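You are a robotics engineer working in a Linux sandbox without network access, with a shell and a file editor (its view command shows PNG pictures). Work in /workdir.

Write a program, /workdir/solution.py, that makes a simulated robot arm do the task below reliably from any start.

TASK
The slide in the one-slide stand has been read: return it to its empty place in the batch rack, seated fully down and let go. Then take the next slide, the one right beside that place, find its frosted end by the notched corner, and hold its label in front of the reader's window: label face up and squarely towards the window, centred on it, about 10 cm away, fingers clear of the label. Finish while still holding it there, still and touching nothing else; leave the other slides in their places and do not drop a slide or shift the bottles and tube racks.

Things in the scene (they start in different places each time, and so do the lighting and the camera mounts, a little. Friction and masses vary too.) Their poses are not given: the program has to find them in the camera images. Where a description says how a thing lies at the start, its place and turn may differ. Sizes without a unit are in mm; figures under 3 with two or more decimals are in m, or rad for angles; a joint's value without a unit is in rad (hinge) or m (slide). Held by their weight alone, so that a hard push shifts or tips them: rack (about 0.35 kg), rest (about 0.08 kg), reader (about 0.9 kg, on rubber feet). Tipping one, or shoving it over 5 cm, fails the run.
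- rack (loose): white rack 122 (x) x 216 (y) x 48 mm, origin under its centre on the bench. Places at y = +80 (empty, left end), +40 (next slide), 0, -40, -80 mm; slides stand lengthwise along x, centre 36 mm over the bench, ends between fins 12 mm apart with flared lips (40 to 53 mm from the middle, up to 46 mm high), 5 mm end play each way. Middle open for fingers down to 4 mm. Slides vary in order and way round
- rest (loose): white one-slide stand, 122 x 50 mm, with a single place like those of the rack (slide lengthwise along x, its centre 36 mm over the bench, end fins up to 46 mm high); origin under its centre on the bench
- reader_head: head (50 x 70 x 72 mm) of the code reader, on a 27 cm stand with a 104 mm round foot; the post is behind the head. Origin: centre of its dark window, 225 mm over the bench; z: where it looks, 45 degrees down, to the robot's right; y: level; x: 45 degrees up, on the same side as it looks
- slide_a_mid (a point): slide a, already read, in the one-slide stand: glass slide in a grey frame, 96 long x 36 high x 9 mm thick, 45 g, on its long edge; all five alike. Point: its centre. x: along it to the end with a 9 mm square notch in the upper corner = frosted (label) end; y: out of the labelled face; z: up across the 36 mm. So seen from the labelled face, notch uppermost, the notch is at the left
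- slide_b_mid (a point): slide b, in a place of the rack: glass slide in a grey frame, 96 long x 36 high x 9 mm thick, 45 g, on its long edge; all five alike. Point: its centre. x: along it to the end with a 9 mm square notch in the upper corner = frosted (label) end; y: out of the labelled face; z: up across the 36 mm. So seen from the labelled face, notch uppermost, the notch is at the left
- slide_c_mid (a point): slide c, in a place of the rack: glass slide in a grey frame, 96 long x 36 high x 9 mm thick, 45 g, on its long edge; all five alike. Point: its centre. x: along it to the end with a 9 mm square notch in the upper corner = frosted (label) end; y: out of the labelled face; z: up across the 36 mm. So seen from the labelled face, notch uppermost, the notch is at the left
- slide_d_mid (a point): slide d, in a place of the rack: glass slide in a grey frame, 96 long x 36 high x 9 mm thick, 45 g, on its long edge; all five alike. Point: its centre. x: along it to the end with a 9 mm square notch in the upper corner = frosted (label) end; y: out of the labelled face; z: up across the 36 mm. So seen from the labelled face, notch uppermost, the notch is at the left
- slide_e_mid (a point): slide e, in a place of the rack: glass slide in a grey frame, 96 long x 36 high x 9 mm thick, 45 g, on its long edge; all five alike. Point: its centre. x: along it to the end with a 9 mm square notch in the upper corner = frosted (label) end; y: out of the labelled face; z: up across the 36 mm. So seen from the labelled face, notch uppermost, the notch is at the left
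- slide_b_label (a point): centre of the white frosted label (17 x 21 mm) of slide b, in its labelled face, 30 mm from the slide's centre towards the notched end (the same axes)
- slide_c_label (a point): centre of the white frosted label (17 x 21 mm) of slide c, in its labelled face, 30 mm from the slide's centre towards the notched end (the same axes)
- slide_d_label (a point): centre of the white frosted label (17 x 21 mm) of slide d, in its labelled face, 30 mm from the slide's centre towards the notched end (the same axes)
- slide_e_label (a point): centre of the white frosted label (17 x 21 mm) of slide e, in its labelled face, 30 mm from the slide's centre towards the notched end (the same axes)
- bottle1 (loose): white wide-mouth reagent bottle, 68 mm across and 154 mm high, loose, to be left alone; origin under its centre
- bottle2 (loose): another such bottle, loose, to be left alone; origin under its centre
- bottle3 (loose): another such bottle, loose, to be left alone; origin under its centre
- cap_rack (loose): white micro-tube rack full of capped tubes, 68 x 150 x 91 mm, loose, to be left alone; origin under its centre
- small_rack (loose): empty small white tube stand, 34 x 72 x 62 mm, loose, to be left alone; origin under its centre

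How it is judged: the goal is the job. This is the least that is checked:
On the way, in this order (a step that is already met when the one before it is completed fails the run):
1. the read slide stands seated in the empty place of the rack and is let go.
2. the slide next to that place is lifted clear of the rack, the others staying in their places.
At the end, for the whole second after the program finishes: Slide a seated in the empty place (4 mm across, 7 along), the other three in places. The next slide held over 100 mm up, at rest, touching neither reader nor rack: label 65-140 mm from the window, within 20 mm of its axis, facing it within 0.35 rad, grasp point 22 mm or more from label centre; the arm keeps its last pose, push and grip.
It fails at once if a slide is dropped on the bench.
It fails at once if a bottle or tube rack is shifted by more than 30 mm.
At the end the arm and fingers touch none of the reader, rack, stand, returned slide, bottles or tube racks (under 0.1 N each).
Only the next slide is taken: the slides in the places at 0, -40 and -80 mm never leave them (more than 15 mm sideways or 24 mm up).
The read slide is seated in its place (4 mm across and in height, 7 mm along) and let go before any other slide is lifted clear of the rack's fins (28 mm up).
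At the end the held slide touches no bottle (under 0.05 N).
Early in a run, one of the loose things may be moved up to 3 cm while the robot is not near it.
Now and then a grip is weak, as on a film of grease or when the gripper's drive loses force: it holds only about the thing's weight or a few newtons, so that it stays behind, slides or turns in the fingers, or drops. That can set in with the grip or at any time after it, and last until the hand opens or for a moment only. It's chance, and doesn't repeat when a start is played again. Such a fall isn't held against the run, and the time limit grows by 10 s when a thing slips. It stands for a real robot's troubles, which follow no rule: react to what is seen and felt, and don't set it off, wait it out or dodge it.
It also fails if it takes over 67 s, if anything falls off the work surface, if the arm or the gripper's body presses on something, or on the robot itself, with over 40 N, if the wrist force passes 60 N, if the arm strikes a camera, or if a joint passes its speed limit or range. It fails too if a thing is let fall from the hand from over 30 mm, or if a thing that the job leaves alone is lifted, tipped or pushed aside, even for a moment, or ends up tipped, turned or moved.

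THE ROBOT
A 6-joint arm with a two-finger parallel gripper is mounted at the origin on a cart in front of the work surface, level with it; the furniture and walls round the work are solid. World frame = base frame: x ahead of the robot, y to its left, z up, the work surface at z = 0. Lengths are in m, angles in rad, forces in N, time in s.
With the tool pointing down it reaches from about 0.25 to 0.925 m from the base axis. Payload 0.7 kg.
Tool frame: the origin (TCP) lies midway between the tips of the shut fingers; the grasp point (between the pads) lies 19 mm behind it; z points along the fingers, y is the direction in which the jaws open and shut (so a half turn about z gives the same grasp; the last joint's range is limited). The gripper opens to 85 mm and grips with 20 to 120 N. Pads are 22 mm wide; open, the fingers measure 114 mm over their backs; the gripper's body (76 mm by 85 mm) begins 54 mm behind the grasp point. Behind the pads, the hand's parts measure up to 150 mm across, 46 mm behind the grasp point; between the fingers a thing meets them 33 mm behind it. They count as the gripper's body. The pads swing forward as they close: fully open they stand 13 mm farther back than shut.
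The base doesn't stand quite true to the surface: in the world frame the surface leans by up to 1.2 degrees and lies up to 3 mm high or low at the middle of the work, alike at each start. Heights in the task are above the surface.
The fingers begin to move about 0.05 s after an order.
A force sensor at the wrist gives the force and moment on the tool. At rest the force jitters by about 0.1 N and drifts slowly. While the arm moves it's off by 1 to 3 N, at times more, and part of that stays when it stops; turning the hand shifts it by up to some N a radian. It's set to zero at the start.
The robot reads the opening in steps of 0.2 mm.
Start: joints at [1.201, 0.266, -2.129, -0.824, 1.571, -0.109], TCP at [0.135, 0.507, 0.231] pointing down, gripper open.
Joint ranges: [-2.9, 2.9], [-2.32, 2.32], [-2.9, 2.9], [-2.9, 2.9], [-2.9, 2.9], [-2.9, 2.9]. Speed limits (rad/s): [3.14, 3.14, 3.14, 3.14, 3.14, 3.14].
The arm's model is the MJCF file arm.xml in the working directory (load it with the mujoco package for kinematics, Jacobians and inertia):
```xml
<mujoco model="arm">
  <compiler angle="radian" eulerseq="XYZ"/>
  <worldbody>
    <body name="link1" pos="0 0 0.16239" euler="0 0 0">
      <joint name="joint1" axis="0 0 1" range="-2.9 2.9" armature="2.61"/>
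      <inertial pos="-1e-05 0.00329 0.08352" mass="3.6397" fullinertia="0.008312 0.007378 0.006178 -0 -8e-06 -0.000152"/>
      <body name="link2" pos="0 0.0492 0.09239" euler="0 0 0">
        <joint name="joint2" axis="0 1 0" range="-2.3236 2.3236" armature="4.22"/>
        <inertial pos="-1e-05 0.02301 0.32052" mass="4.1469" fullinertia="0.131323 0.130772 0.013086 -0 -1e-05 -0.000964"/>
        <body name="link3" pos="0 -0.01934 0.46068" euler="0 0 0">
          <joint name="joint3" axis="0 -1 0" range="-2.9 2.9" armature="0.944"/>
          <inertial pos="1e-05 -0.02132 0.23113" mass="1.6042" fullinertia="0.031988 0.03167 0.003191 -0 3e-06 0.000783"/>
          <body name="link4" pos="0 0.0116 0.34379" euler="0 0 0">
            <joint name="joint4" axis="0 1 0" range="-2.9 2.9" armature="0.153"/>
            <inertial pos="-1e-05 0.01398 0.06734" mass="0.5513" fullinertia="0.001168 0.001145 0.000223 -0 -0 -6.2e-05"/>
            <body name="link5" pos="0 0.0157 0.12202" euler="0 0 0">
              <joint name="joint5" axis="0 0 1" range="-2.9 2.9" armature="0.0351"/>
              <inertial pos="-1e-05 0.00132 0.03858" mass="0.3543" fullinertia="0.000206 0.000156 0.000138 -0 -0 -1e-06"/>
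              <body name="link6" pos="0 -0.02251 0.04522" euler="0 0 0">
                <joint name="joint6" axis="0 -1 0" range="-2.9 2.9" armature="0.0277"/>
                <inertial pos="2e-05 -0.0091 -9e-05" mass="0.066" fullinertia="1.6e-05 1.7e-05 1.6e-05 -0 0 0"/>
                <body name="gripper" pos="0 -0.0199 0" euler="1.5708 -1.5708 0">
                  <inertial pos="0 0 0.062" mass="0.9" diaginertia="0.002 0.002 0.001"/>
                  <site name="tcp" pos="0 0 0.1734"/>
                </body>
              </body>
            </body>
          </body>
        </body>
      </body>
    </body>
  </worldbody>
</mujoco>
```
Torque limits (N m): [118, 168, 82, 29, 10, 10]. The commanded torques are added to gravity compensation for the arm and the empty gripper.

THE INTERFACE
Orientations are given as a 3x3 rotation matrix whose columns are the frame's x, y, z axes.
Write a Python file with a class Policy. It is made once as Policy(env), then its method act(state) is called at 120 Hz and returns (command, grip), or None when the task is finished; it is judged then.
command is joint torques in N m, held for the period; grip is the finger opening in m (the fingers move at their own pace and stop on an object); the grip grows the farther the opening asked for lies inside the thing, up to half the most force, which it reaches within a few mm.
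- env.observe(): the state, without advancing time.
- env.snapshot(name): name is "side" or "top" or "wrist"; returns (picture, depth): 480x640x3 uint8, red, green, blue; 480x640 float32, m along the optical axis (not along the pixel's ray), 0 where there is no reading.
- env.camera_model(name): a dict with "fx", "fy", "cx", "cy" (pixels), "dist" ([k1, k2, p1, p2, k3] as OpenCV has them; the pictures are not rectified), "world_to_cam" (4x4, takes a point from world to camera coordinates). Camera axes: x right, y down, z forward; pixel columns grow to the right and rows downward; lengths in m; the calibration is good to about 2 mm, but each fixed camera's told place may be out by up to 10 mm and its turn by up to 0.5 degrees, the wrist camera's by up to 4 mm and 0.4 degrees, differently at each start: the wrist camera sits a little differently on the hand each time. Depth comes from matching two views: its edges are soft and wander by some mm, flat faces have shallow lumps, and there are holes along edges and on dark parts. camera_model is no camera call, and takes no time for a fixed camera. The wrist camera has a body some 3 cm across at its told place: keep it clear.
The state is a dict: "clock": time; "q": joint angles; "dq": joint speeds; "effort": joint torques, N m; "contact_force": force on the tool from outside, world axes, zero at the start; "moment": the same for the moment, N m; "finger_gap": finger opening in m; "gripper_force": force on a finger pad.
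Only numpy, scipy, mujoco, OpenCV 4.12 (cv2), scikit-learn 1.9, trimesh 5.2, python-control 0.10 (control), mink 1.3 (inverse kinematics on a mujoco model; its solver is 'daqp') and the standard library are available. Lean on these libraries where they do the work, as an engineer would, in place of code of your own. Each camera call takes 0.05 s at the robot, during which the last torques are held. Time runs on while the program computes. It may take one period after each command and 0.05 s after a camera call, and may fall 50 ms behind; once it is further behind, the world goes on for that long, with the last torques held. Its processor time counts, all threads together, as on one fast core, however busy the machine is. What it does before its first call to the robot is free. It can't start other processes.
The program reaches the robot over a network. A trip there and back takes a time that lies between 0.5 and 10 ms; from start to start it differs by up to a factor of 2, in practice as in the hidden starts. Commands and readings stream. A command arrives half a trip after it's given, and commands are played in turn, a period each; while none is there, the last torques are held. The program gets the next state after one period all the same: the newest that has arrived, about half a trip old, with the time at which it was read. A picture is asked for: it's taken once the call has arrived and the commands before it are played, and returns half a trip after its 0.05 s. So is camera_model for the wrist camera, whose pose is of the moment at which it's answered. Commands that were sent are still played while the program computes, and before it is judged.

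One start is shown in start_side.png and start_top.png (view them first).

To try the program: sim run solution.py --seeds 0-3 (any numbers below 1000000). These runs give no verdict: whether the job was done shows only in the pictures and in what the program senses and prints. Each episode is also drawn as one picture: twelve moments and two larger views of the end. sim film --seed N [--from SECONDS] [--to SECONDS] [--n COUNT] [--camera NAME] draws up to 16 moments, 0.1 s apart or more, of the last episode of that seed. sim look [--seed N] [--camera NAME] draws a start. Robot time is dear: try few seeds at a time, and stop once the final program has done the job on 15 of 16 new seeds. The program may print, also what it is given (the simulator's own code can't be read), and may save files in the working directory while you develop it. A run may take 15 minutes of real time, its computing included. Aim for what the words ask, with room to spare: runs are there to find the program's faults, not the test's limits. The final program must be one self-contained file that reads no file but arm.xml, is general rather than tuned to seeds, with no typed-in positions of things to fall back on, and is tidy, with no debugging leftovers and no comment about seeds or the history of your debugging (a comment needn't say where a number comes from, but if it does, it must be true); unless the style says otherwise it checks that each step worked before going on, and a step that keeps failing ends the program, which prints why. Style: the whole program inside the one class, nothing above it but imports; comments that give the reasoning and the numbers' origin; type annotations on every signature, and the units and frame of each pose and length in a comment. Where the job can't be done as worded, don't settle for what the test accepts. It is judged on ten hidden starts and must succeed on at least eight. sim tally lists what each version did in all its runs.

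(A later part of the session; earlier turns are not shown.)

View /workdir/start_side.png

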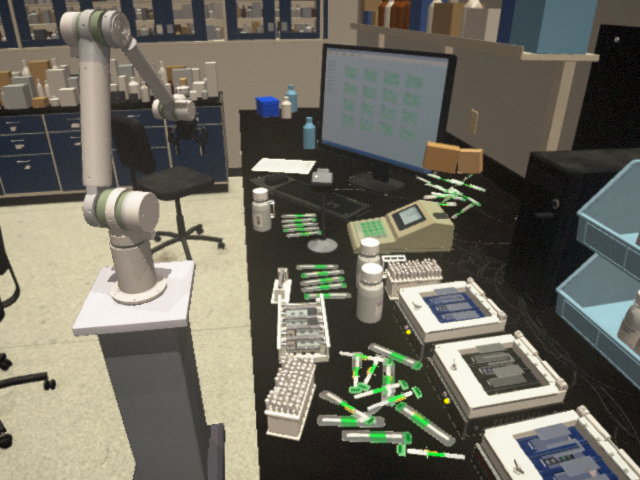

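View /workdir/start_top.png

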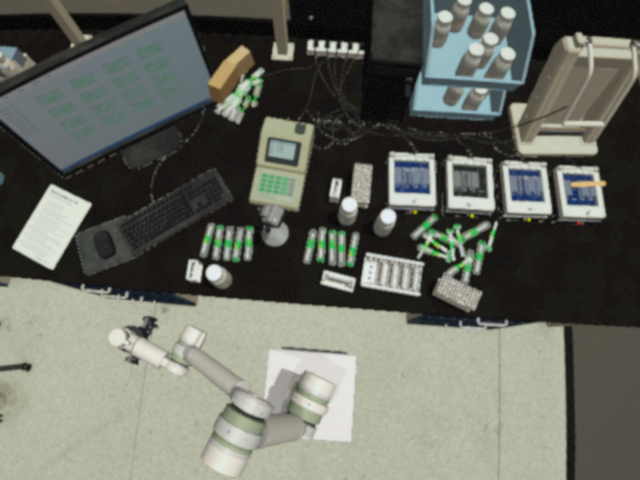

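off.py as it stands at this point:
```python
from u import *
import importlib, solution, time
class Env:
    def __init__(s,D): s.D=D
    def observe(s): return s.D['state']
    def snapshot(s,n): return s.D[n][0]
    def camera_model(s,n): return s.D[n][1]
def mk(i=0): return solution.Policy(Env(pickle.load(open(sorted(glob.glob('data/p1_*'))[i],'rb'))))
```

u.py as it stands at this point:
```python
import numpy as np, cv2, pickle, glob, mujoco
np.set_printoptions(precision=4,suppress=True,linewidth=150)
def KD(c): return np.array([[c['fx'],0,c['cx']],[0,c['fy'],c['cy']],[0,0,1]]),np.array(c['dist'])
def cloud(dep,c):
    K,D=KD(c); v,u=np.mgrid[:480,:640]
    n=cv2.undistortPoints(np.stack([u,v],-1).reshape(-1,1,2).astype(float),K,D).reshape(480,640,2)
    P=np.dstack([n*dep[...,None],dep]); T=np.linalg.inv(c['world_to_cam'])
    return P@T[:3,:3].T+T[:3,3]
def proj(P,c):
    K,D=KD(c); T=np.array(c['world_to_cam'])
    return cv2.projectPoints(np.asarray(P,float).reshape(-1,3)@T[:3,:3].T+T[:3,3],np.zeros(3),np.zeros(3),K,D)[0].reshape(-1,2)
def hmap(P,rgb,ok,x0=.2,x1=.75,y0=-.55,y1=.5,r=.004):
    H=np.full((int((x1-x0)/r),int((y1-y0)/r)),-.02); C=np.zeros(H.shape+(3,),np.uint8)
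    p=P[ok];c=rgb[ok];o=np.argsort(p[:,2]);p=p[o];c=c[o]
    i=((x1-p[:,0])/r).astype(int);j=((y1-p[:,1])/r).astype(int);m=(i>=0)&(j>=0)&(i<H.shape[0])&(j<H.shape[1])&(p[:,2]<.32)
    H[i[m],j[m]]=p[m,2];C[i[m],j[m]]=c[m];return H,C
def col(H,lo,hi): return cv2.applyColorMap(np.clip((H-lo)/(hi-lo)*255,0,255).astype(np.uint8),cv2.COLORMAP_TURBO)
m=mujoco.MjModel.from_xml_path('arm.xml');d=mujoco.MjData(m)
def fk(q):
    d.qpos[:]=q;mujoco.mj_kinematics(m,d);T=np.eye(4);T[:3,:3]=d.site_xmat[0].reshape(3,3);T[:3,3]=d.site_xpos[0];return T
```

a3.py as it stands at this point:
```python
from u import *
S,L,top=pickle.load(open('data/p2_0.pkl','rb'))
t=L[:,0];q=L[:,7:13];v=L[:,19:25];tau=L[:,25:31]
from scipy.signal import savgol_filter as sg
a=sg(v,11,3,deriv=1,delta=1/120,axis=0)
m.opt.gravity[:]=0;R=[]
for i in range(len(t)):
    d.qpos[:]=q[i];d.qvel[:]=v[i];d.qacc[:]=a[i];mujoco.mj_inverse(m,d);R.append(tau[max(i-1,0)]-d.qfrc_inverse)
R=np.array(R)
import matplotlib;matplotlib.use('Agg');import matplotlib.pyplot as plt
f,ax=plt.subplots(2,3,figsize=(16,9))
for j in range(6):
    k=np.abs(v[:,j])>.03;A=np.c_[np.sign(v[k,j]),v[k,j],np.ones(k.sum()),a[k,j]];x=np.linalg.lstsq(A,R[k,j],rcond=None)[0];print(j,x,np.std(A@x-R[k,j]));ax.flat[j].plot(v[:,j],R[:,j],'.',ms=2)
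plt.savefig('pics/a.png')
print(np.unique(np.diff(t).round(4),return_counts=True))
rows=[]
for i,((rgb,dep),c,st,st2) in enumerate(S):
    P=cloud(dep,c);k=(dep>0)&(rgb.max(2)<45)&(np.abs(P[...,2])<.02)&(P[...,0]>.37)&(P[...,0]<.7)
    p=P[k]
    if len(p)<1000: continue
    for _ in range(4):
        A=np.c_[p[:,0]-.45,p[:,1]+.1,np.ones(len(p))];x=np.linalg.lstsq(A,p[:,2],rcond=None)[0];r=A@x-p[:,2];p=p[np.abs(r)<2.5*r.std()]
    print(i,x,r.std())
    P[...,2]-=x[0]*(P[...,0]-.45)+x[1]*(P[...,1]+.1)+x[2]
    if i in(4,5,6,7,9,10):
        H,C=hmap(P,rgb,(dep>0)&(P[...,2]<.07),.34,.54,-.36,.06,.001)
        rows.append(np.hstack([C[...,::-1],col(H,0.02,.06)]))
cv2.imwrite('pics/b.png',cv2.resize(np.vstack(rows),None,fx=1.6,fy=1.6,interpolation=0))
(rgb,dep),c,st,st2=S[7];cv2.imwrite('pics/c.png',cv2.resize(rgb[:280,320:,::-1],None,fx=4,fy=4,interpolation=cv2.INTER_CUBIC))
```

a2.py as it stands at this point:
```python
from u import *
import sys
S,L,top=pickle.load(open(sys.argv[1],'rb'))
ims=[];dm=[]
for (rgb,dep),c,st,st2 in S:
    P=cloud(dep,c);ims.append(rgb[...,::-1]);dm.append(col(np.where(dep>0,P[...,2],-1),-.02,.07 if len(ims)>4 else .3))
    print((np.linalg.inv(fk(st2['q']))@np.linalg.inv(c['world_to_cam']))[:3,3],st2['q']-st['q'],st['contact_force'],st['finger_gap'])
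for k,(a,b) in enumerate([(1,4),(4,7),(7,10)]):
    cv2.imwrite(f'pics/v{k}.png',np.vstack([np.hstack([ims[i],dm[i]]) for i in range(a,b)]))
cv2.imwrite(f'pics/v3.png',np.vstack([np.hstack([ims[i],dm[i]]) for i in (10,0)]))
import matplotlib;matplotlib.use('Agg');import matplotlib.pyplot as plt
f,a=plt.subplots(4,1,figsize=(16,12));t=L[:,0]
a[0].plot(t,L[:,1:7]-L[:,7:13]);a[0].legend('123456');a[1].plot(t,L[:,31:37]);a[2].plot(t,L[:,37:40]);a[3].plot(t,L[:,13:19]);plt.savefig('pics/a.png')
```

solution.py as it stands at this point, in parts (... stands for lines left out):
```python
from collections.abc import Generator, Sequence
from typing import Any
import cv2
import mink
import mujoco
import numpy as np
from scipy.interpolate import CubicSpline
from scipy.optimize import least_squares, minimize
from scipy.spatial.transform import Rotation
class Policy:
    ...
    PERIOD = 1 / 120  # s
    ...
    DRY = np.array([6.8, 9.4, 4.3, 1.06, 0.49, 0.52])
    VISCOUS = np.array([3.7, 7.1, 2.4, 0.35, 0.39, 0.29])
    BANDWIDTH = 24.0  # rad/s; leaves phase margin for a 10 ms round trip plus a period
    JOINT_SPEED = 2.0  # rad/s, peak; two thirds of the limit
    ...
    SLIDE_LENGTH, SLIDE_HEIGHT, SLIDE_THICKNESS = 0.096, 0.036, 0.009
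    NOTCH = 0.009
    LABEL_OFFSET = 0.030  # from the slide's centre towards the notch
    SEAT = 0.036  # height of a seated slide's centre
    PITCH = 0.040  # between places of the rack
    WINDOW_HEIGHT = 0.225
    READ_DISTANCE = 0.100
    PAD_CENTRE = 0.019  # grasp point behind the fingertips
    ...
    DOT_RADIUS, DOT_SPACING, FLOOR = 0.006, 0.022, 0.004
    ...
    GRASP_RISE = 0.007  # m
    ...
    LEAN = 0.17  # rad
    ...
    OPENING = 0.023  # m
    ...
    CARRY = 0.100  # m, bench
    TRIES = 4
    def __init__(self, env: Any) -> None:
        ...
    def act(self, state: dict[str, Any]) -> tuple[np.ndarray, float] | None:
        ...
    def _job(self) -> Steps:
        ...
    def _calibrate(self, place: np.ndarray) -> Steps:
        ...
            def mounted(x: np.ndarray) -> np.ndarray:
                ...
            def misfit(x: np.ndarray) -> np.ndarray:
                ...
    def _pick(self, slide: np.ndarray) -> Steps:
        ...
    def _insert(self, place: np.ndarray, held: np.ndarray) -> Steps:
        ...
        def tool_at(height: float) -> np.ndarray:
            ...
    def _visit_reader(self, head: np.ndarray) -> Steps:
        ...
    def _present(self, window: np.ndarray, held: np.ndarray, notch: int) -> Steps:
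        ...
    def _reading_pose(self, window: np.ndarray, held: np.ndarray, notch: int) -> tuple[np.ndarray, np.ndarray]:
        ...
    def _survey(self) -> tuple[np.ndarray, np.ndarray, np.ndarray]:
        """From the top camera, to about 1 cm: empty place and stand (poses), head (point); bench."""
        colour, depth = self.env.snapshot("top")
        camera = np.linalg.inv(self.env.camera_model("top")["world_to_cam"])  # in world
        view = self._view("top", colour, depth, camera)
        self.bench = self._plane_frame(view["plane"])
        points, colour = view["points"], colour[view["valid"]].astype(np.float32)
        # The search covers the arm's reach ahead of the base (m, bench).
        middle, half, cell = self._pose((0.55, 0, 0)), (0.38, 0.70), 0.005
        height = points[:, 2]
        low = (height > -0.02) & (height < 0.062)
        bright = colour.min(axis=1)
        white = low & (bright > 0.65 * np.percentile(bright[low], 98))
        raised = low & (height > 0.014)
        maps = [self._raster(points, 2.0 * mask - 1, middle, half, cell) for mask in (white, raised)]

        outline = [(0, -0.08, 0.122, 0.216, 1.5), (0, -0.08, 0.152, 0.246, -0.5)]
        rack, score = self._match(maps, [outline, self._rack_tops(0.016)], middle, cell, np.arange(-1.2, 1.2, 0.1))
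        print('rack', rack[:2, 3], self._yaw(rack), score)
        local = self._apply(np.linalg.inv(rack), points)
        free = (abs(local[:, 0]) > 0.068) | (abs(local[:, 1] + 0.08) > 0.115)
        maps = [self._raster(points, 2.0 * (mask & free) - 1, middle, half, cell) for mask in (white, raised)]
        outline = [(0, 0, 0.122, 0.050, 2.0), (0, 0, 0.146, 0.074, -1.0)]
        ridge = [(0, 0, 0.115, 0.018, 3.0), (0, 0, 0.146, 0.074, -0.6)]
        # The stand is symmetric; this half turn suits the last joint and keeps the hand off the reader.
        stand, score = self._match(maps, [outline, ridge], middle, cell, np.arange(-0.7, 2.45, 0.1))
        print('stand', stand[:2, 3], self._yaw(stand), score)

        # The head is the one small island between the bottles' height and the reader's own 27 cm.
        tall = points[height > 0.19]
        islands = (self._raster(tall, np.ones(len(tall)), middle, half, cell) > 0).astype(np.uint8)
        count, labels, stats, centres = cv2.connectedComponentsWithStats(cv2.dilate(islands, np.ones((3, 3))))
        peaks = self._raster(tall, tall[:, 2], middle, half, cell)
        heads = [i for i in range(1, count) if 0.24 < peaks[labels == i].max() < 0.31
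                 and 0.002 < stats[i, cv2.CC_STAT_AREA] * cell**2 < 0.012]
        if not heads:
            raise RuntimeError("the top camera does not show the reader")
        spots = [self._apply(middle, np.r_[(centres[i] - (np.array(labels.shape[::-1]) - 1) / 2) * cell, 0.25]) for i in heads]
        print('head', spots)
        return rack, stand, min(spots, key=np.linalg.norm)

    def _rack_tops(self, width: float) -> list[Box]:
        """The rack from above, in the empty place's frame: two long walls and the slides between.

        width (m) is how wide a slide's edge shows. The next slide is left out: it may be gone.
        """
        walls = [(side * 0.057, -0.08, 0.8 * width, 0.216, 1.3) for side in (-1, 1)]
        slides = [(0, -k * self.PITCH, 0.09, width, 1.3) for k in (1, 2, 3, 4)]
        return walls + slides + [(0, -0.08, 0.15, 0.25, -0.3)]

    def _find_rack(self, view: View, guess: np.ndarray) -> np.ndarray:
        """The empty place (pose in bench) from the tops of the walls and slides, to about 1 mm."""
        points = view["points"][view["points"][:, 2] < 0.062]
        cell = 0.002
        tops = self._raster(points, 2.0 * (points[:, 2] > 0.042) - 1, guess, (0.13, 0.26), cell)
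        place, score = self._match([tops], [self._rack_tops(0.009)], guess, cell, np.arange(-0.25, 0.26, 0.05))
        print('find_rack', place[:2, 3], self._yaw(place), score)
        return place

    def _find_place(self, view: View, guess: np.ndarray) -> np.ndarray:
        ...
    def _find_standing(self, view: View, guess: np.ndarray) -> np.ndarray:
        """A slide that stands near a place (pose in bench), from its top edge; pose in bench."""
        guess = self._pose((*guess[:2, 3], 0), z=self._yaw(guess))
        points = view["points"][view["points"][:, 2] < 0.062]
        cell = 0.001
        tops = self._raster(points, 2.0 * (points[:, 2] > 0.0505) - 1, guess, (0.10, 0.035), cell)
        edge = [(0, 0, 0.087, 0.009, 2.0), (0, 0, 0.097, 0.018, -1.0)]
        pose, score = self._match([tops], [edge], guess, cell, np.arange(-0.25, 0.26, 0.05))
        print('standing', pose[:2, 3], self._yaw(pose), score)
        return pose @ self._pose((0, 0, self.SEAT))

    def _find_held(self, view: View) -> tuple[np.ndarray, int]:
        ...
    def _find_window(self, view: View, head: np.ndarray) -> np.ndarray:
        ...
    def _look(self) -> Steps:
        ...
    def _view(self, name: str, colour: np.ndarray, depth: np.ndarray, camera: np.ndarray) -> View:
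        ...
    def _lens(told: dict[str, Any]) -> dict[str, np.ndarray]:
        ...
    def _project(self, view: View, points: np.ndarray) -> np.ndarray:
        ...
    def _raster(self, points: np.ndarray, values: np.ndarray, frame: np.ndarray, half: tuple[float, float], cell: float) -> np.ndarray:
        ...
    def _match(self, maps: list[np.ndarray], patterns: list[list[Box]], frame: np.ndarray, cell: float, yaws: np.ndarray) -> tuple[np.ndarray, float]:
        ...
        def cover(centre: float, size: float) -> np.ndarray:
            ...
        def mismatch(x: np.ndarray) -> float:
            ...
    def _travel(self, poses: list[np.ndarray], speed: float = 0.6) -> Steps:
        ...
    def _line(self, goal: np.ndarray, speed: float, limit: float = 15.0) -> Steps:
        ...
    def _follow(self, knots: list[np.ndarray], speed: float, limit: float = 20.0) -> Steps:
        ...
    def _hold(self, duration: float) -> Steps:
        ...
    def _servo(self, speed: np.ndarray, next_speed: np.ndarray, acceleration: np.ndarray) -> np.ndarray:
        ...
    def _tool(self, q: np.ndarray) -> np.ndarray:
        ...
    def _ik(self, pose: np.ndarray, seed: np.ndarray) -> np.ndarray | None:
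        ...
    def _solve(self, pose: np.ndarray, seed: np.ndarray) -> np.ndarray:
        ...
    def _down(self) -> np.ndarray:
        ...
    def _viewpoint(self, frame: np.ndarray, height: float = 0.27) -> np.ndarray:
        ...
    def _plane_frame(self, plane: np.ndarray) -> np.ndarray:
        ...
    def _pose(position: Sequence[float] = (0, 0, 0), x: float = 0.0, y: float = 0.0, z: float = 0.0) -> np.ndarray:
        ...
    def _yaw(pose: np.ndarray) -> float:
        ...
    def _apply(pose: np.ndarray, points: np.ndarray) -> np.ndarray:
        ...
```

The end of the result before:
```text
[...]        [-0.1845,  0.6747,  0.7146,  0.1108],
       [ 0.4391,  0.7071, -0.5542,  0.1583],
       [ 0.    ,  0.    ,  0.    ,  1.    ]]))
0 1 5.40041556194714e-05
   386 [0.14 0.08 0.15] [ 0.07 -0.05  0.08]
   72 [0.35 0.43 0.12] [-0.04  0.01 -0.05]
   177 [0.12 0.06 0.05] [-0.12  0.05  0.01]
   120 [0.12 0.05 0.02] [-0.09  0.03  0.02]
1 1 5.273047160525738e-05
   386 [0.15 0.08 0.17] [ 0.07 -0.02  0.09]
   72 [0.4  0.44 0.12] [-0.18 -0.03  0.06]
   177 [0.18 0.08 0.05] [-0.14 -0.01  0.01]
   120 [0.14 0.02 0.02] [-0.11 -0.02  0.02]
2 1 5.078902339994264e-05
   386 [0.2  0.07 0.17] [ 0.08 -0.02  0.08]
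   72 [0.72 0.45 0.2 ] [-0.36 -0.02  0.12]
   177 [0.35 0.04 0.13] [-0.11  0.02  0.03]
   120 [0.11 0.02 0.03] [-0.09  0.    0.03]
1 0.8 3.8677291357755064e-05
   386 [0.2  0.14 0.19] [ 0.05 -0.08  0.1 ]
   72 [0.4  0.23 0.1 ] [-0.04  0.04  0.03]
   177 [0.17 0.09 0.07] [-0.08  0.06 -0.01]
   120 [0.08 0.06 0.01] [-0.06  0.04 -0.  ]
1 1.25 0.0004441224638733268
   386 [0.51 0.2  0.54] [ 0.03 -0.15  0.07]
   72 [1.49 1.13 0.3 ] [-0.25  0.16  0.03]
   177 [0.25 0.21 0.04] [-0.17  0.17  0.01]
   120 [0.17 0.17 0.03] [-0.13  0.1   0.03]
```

```bash
cd /workdir; python - <<'E'
s=open('solution.py').read()
s=s.replace("return walls + slides + [(0, -0.08, 0.15, 0.25, -0.3)]","return walls + slides")
s=s.replace("[outline, self._rack_tops(0.016)]","[outline, self._rack_tops(0.016) + [(0, -0.08, 0.15, 0.25, -0.3)]]")
s=s.replace("np.arange(-0.25, 0.26, 0.05))\n        print('standing'","np.arange(-0.4, 0.41, 0.05))\n        print('standing'")
open('solution.py','w').write(s)
E
cat > t2.py <<'E'
from off import *
S,L,top=pickle.load(open('data/p2_0.pkl','rb'))
p=mk(0);p.env.D['top']=top;place,stand,head=p._survey();p.bench=np.eye(4)
def V(i):
    (rgb,dep),c,st,st2=S[i];return p._view('wrist',rgb,dep,np.linalg.inv(c['world_to_cam']))
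for i in (7,9,10):p._find_place(V(i),place)
E
python t2.py
cat > tail.py <<'E'


import pickle as _pk, os as _os, hashlib as _h
np.set_printoptions(precision=4, suppress=True, linewidth=160)
_Base = Policy
class _Env:
    def __init__(s, env): s.e = env; s.shots = []; s.p = None
    def observe(s): return s.e.observe()
    def camera_model(s, n):
        c = s.e.camera_model(n); s.__dict__.setdefault('cams', {}).setdefault(n, c); return c
    def snapshot(s, n):
        r = s.e.snapshot(n); p = s.p
        s.shots.append(dict(name=n, rgb=r[0], dep=r[1], st=s.e.observe(), mount=p.mount.copy(), bench=p.bench.copy())); return r
class Policy(_Base):
    def __init__(s, env):
        s.E = _Env(env); s.E.p = s; s.log = []; super().__init__(s.E); s.st0 = s.state
    def act(s, st):
        try: r = super().act(st)
        except Exception:
            import traceback; traceback.print_exc(); print(traceback.format_exc()); r = None
        s.log.append(np.r_[st['clock'], s.target, st['q'], st['contact_force'], st['moment'], st['finger_gap'], st['gripper_force'], s.grip])
        if r is None:
            tag = _h.md5(np.array(s.E.cams['top']['world_to_cam']).round(4).tobytes()).hexdigest()[:5]
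            print('tag', tag, 'end', st['clock'])
            _pk.dump(dict(shots=s.E.shots, cams=s.E.cams, log=np.array(s.log), st0=s.st0), open(f'data/r_{tag}.pkl', 'wb'))
        return r
E
cat > go.sh <<'E'
cat solution.py tail.py > dev.py; sim run dev.py --seeds $1
E
sh go.sh 0-1
```

```text
rack [ 0.4963 -0.2093] -0.19343903096110593 0.7415857315063477
stand [ 0.44  -0.021] 1.6751933853759384 0.7820156812667847
head [array([0.5542, 0.1911, 0.25  ])]
find_rack [ 0.4857 -0.2113] -0.19343903096110598 0.425020307302475
dots 0.0005 0.00475 0.3461639881134033
find_rack [ 0.4912 -0.2144] -0.1929789320905597 0.2769787311553955
dots -0.001 0.006 0.3777424097061157
find_rack [ 0.4927 -0.2066] -0.19343903096110598 0.2920036017894745
dots -0.001 -0.0015 0.39097270369529724
seed 0: ran (37.83 s, 0.8 s of it while the program computed)
  peaks (forces smoothed over 0.04 s; joint_speed as a share of its limit): {'wrist_N': 7.53, 'joint_speed': 0.62}
  printed:
    rack [ 0.4969 -0.21  ] -0.19526483708872977 0.7579749822616577
    stand [ 0.4395 -0.0203] 1.6816730778515903 0.7856771349906921
    head [array([0.5575, 0.1898, 0.25  ])]
    find_rack [ 0.4867 -0.21  ] -0.19526483708872983 0.5241284370422363
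    dots -0.00075 0.0032500000000000003 0.3458532989025116
    find_rack [ 0.4917 -0.2118] -0.1953506395642062 0.44472014904022217
    dots -0.0015 0.0025 0.3495045602321625
    calib [-0.003  -0.0028  0.0008  0.0054 -0.0055 -0.003  -0.0033]
    standing [ 0.434  -0.0259] 1.707828406732392 0.6075410842895508
    standing [ 0.4339 -0.0249] 1.708124382675376 0.6132383346557617
    grip 0.008856000000000001 2.1170852333307266
    find_rack [ 0.4907 -0.2091] -0.19514574978613972 0.4969957768917084
    dots -0.0015 0.003 0.3432316184043884
    insert True True [-0.0001 -0.      0.033 ] [ 0.7875 -1.1508  0.259 ]
    find_rack [ 0.489  -0.2097] -0.1943824580848739 0.4723237454891205
    standing [ 0.4793 -0.244 ] -0.17941932999990473 0.33320415019989014
    a [-0.003  -0.0355  0.036 ]
    window [0.5497 0.1566 0.225 ] [-0.2216 -0.6601  0.7177] 0.05841602534182205 6468
    standing [ 0.4791 -0.2445] -0.194382458084874 0.6214012503623962
    b [-0.003  0.004  0.036]
    grip 0.008118 61.04949474334717
    final [-0.215   0.7017 -2.5222 -1.8766  2.3454  0.2228] [0.     0.0001 0.1    1.    ]
    tag b2aac end 36.5167
seed 1: ran (36.28 s, 0.8 s of it while the program computed)
  peaks (forces smoothed over 0.04 s; joint_speed as a share of its limit): {'wrist_N': 3.66, 'joint_speed': 0.62}
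  printed:
    rack [ 0.4492 -0.1677] 0.18660171776924142 0.6667495965957642
    stand [ 0.425 -0.04 ] 1.5679481011725667 0.7700223922729492
    head [array([0.5807, 0.1377, 0.25  ])]
    find_rack [ 0.4495 -0.1799] 0.18660171776924137 0.5130842924118042
    dots 0.0 0.0032500000000000003 0.25905507802963257
    find_rack [ 0.45   -0.1826] 0.1866017177692413 0.3928038775920868
    dots 0.0005 0.0015 0.2574393153190613
    calib [ 0.0019 -0.0024  0.0006  0.0004 -0.0004 -0.0076  0.0057]
    standing [ 0.4282 -0.057 ] 1.5324796315124416 0.6050974130630493
    standing [ 0.4282 -0.057 ] 1.5324796315124416 0.6194729804992676
    grip 0.008118 60.44042944908142
    find_rack [ 0.4525 -0.1826] 0.18660171776924125 0.48486679792404175
    dots -0.00025 0.0045000000000000005 0.2527714669704437
    insert True False [-0.     -0.0001  0.0362] [-1.0351 -0.0216 -0.5337]
    find_rack [ 0.4444 -0.1409] 0.1866017177692412 0.597628653049469
    standing [ 0.4184 -0.154 ] 0.18610147170329727 0.2605956494808197
    a [-0.028 -0.008  0.036]
    window [0.6136 0.0903 0.225 ] [ 0.0215 -0.6936  0.72  ] 0.05819848880350442 7160
    standing [ 0.4515 -0.1782] 0.18636910121411912 0.6263267993927002
    b [0.    0.002 0.036]
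    grip 0.008856000000000001 2.4501799419522285
    final [-0.3259  0.6061 -2.1349 -1.0627  2.3742 -0.339 ] [ 0.0002 -0.      0.1001  1.    ]
    tag b0fc9 end 34.9667
seed 0 drawn, picture: /workdir/pics/film_9_0.png
seed 1 drawn, picture: /workdir/pics/film_9_1.png
2 run
```

View /workdir/pics/film_9_0.png

```bash
cd /workdir; cat > show.py <<'E'
from u import *
import sys
import matplotlib;matplotlib.use('Agg');import matplotlib.pyplot as plt
tags=sys.argv[1:]
f,a=plt.subplots(2*len(tags),1,figsize=(16,5*len(tags)))
for k,t in enumerate(tags):
    D=pickle.load(open(f'data/r_{t}.pkl','rb'));L=D['log']
    a[2*k].plot(L[:,0],L[:,13:16]);a[2*k].set_title(t);a[2*k].grid();a[2*k+1].plot(L[:,0],L[:,20],L[:,0],L[:,19]*1e3,L[:,0],[fk(q)[2,3]*200 for q in L[:,7:13]]);a[2*k+1].grid()
    ims=[]
    for i,s in enumerate(D['shots']):
        im=s['rgb'][...,::-1].copy();cv2.putText(im,f"{i} {s['st']['clock']:.1f}",(10,30),0,1,(0,0,255),2);ims.append(cv2.resize(im,(480,360),interpolation=cv2.INTER_AREA))
    while len(ims)%4:ims.append(ims[0]*0)
    cv2.imwrite(f'pics/s_{t}.png',np.vstack([np.hstack(ims[i:i+4]) for i in range(0,len(ims),4)]))
plt.tight_layout();plt.savefig('pics/a.png')
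E
python show.py b2aac b0fc9
```

View /workdir/pics/s_b2aac.png

View /workdir/pics/s_b0fc9.png

View /workdir/pics/a.png

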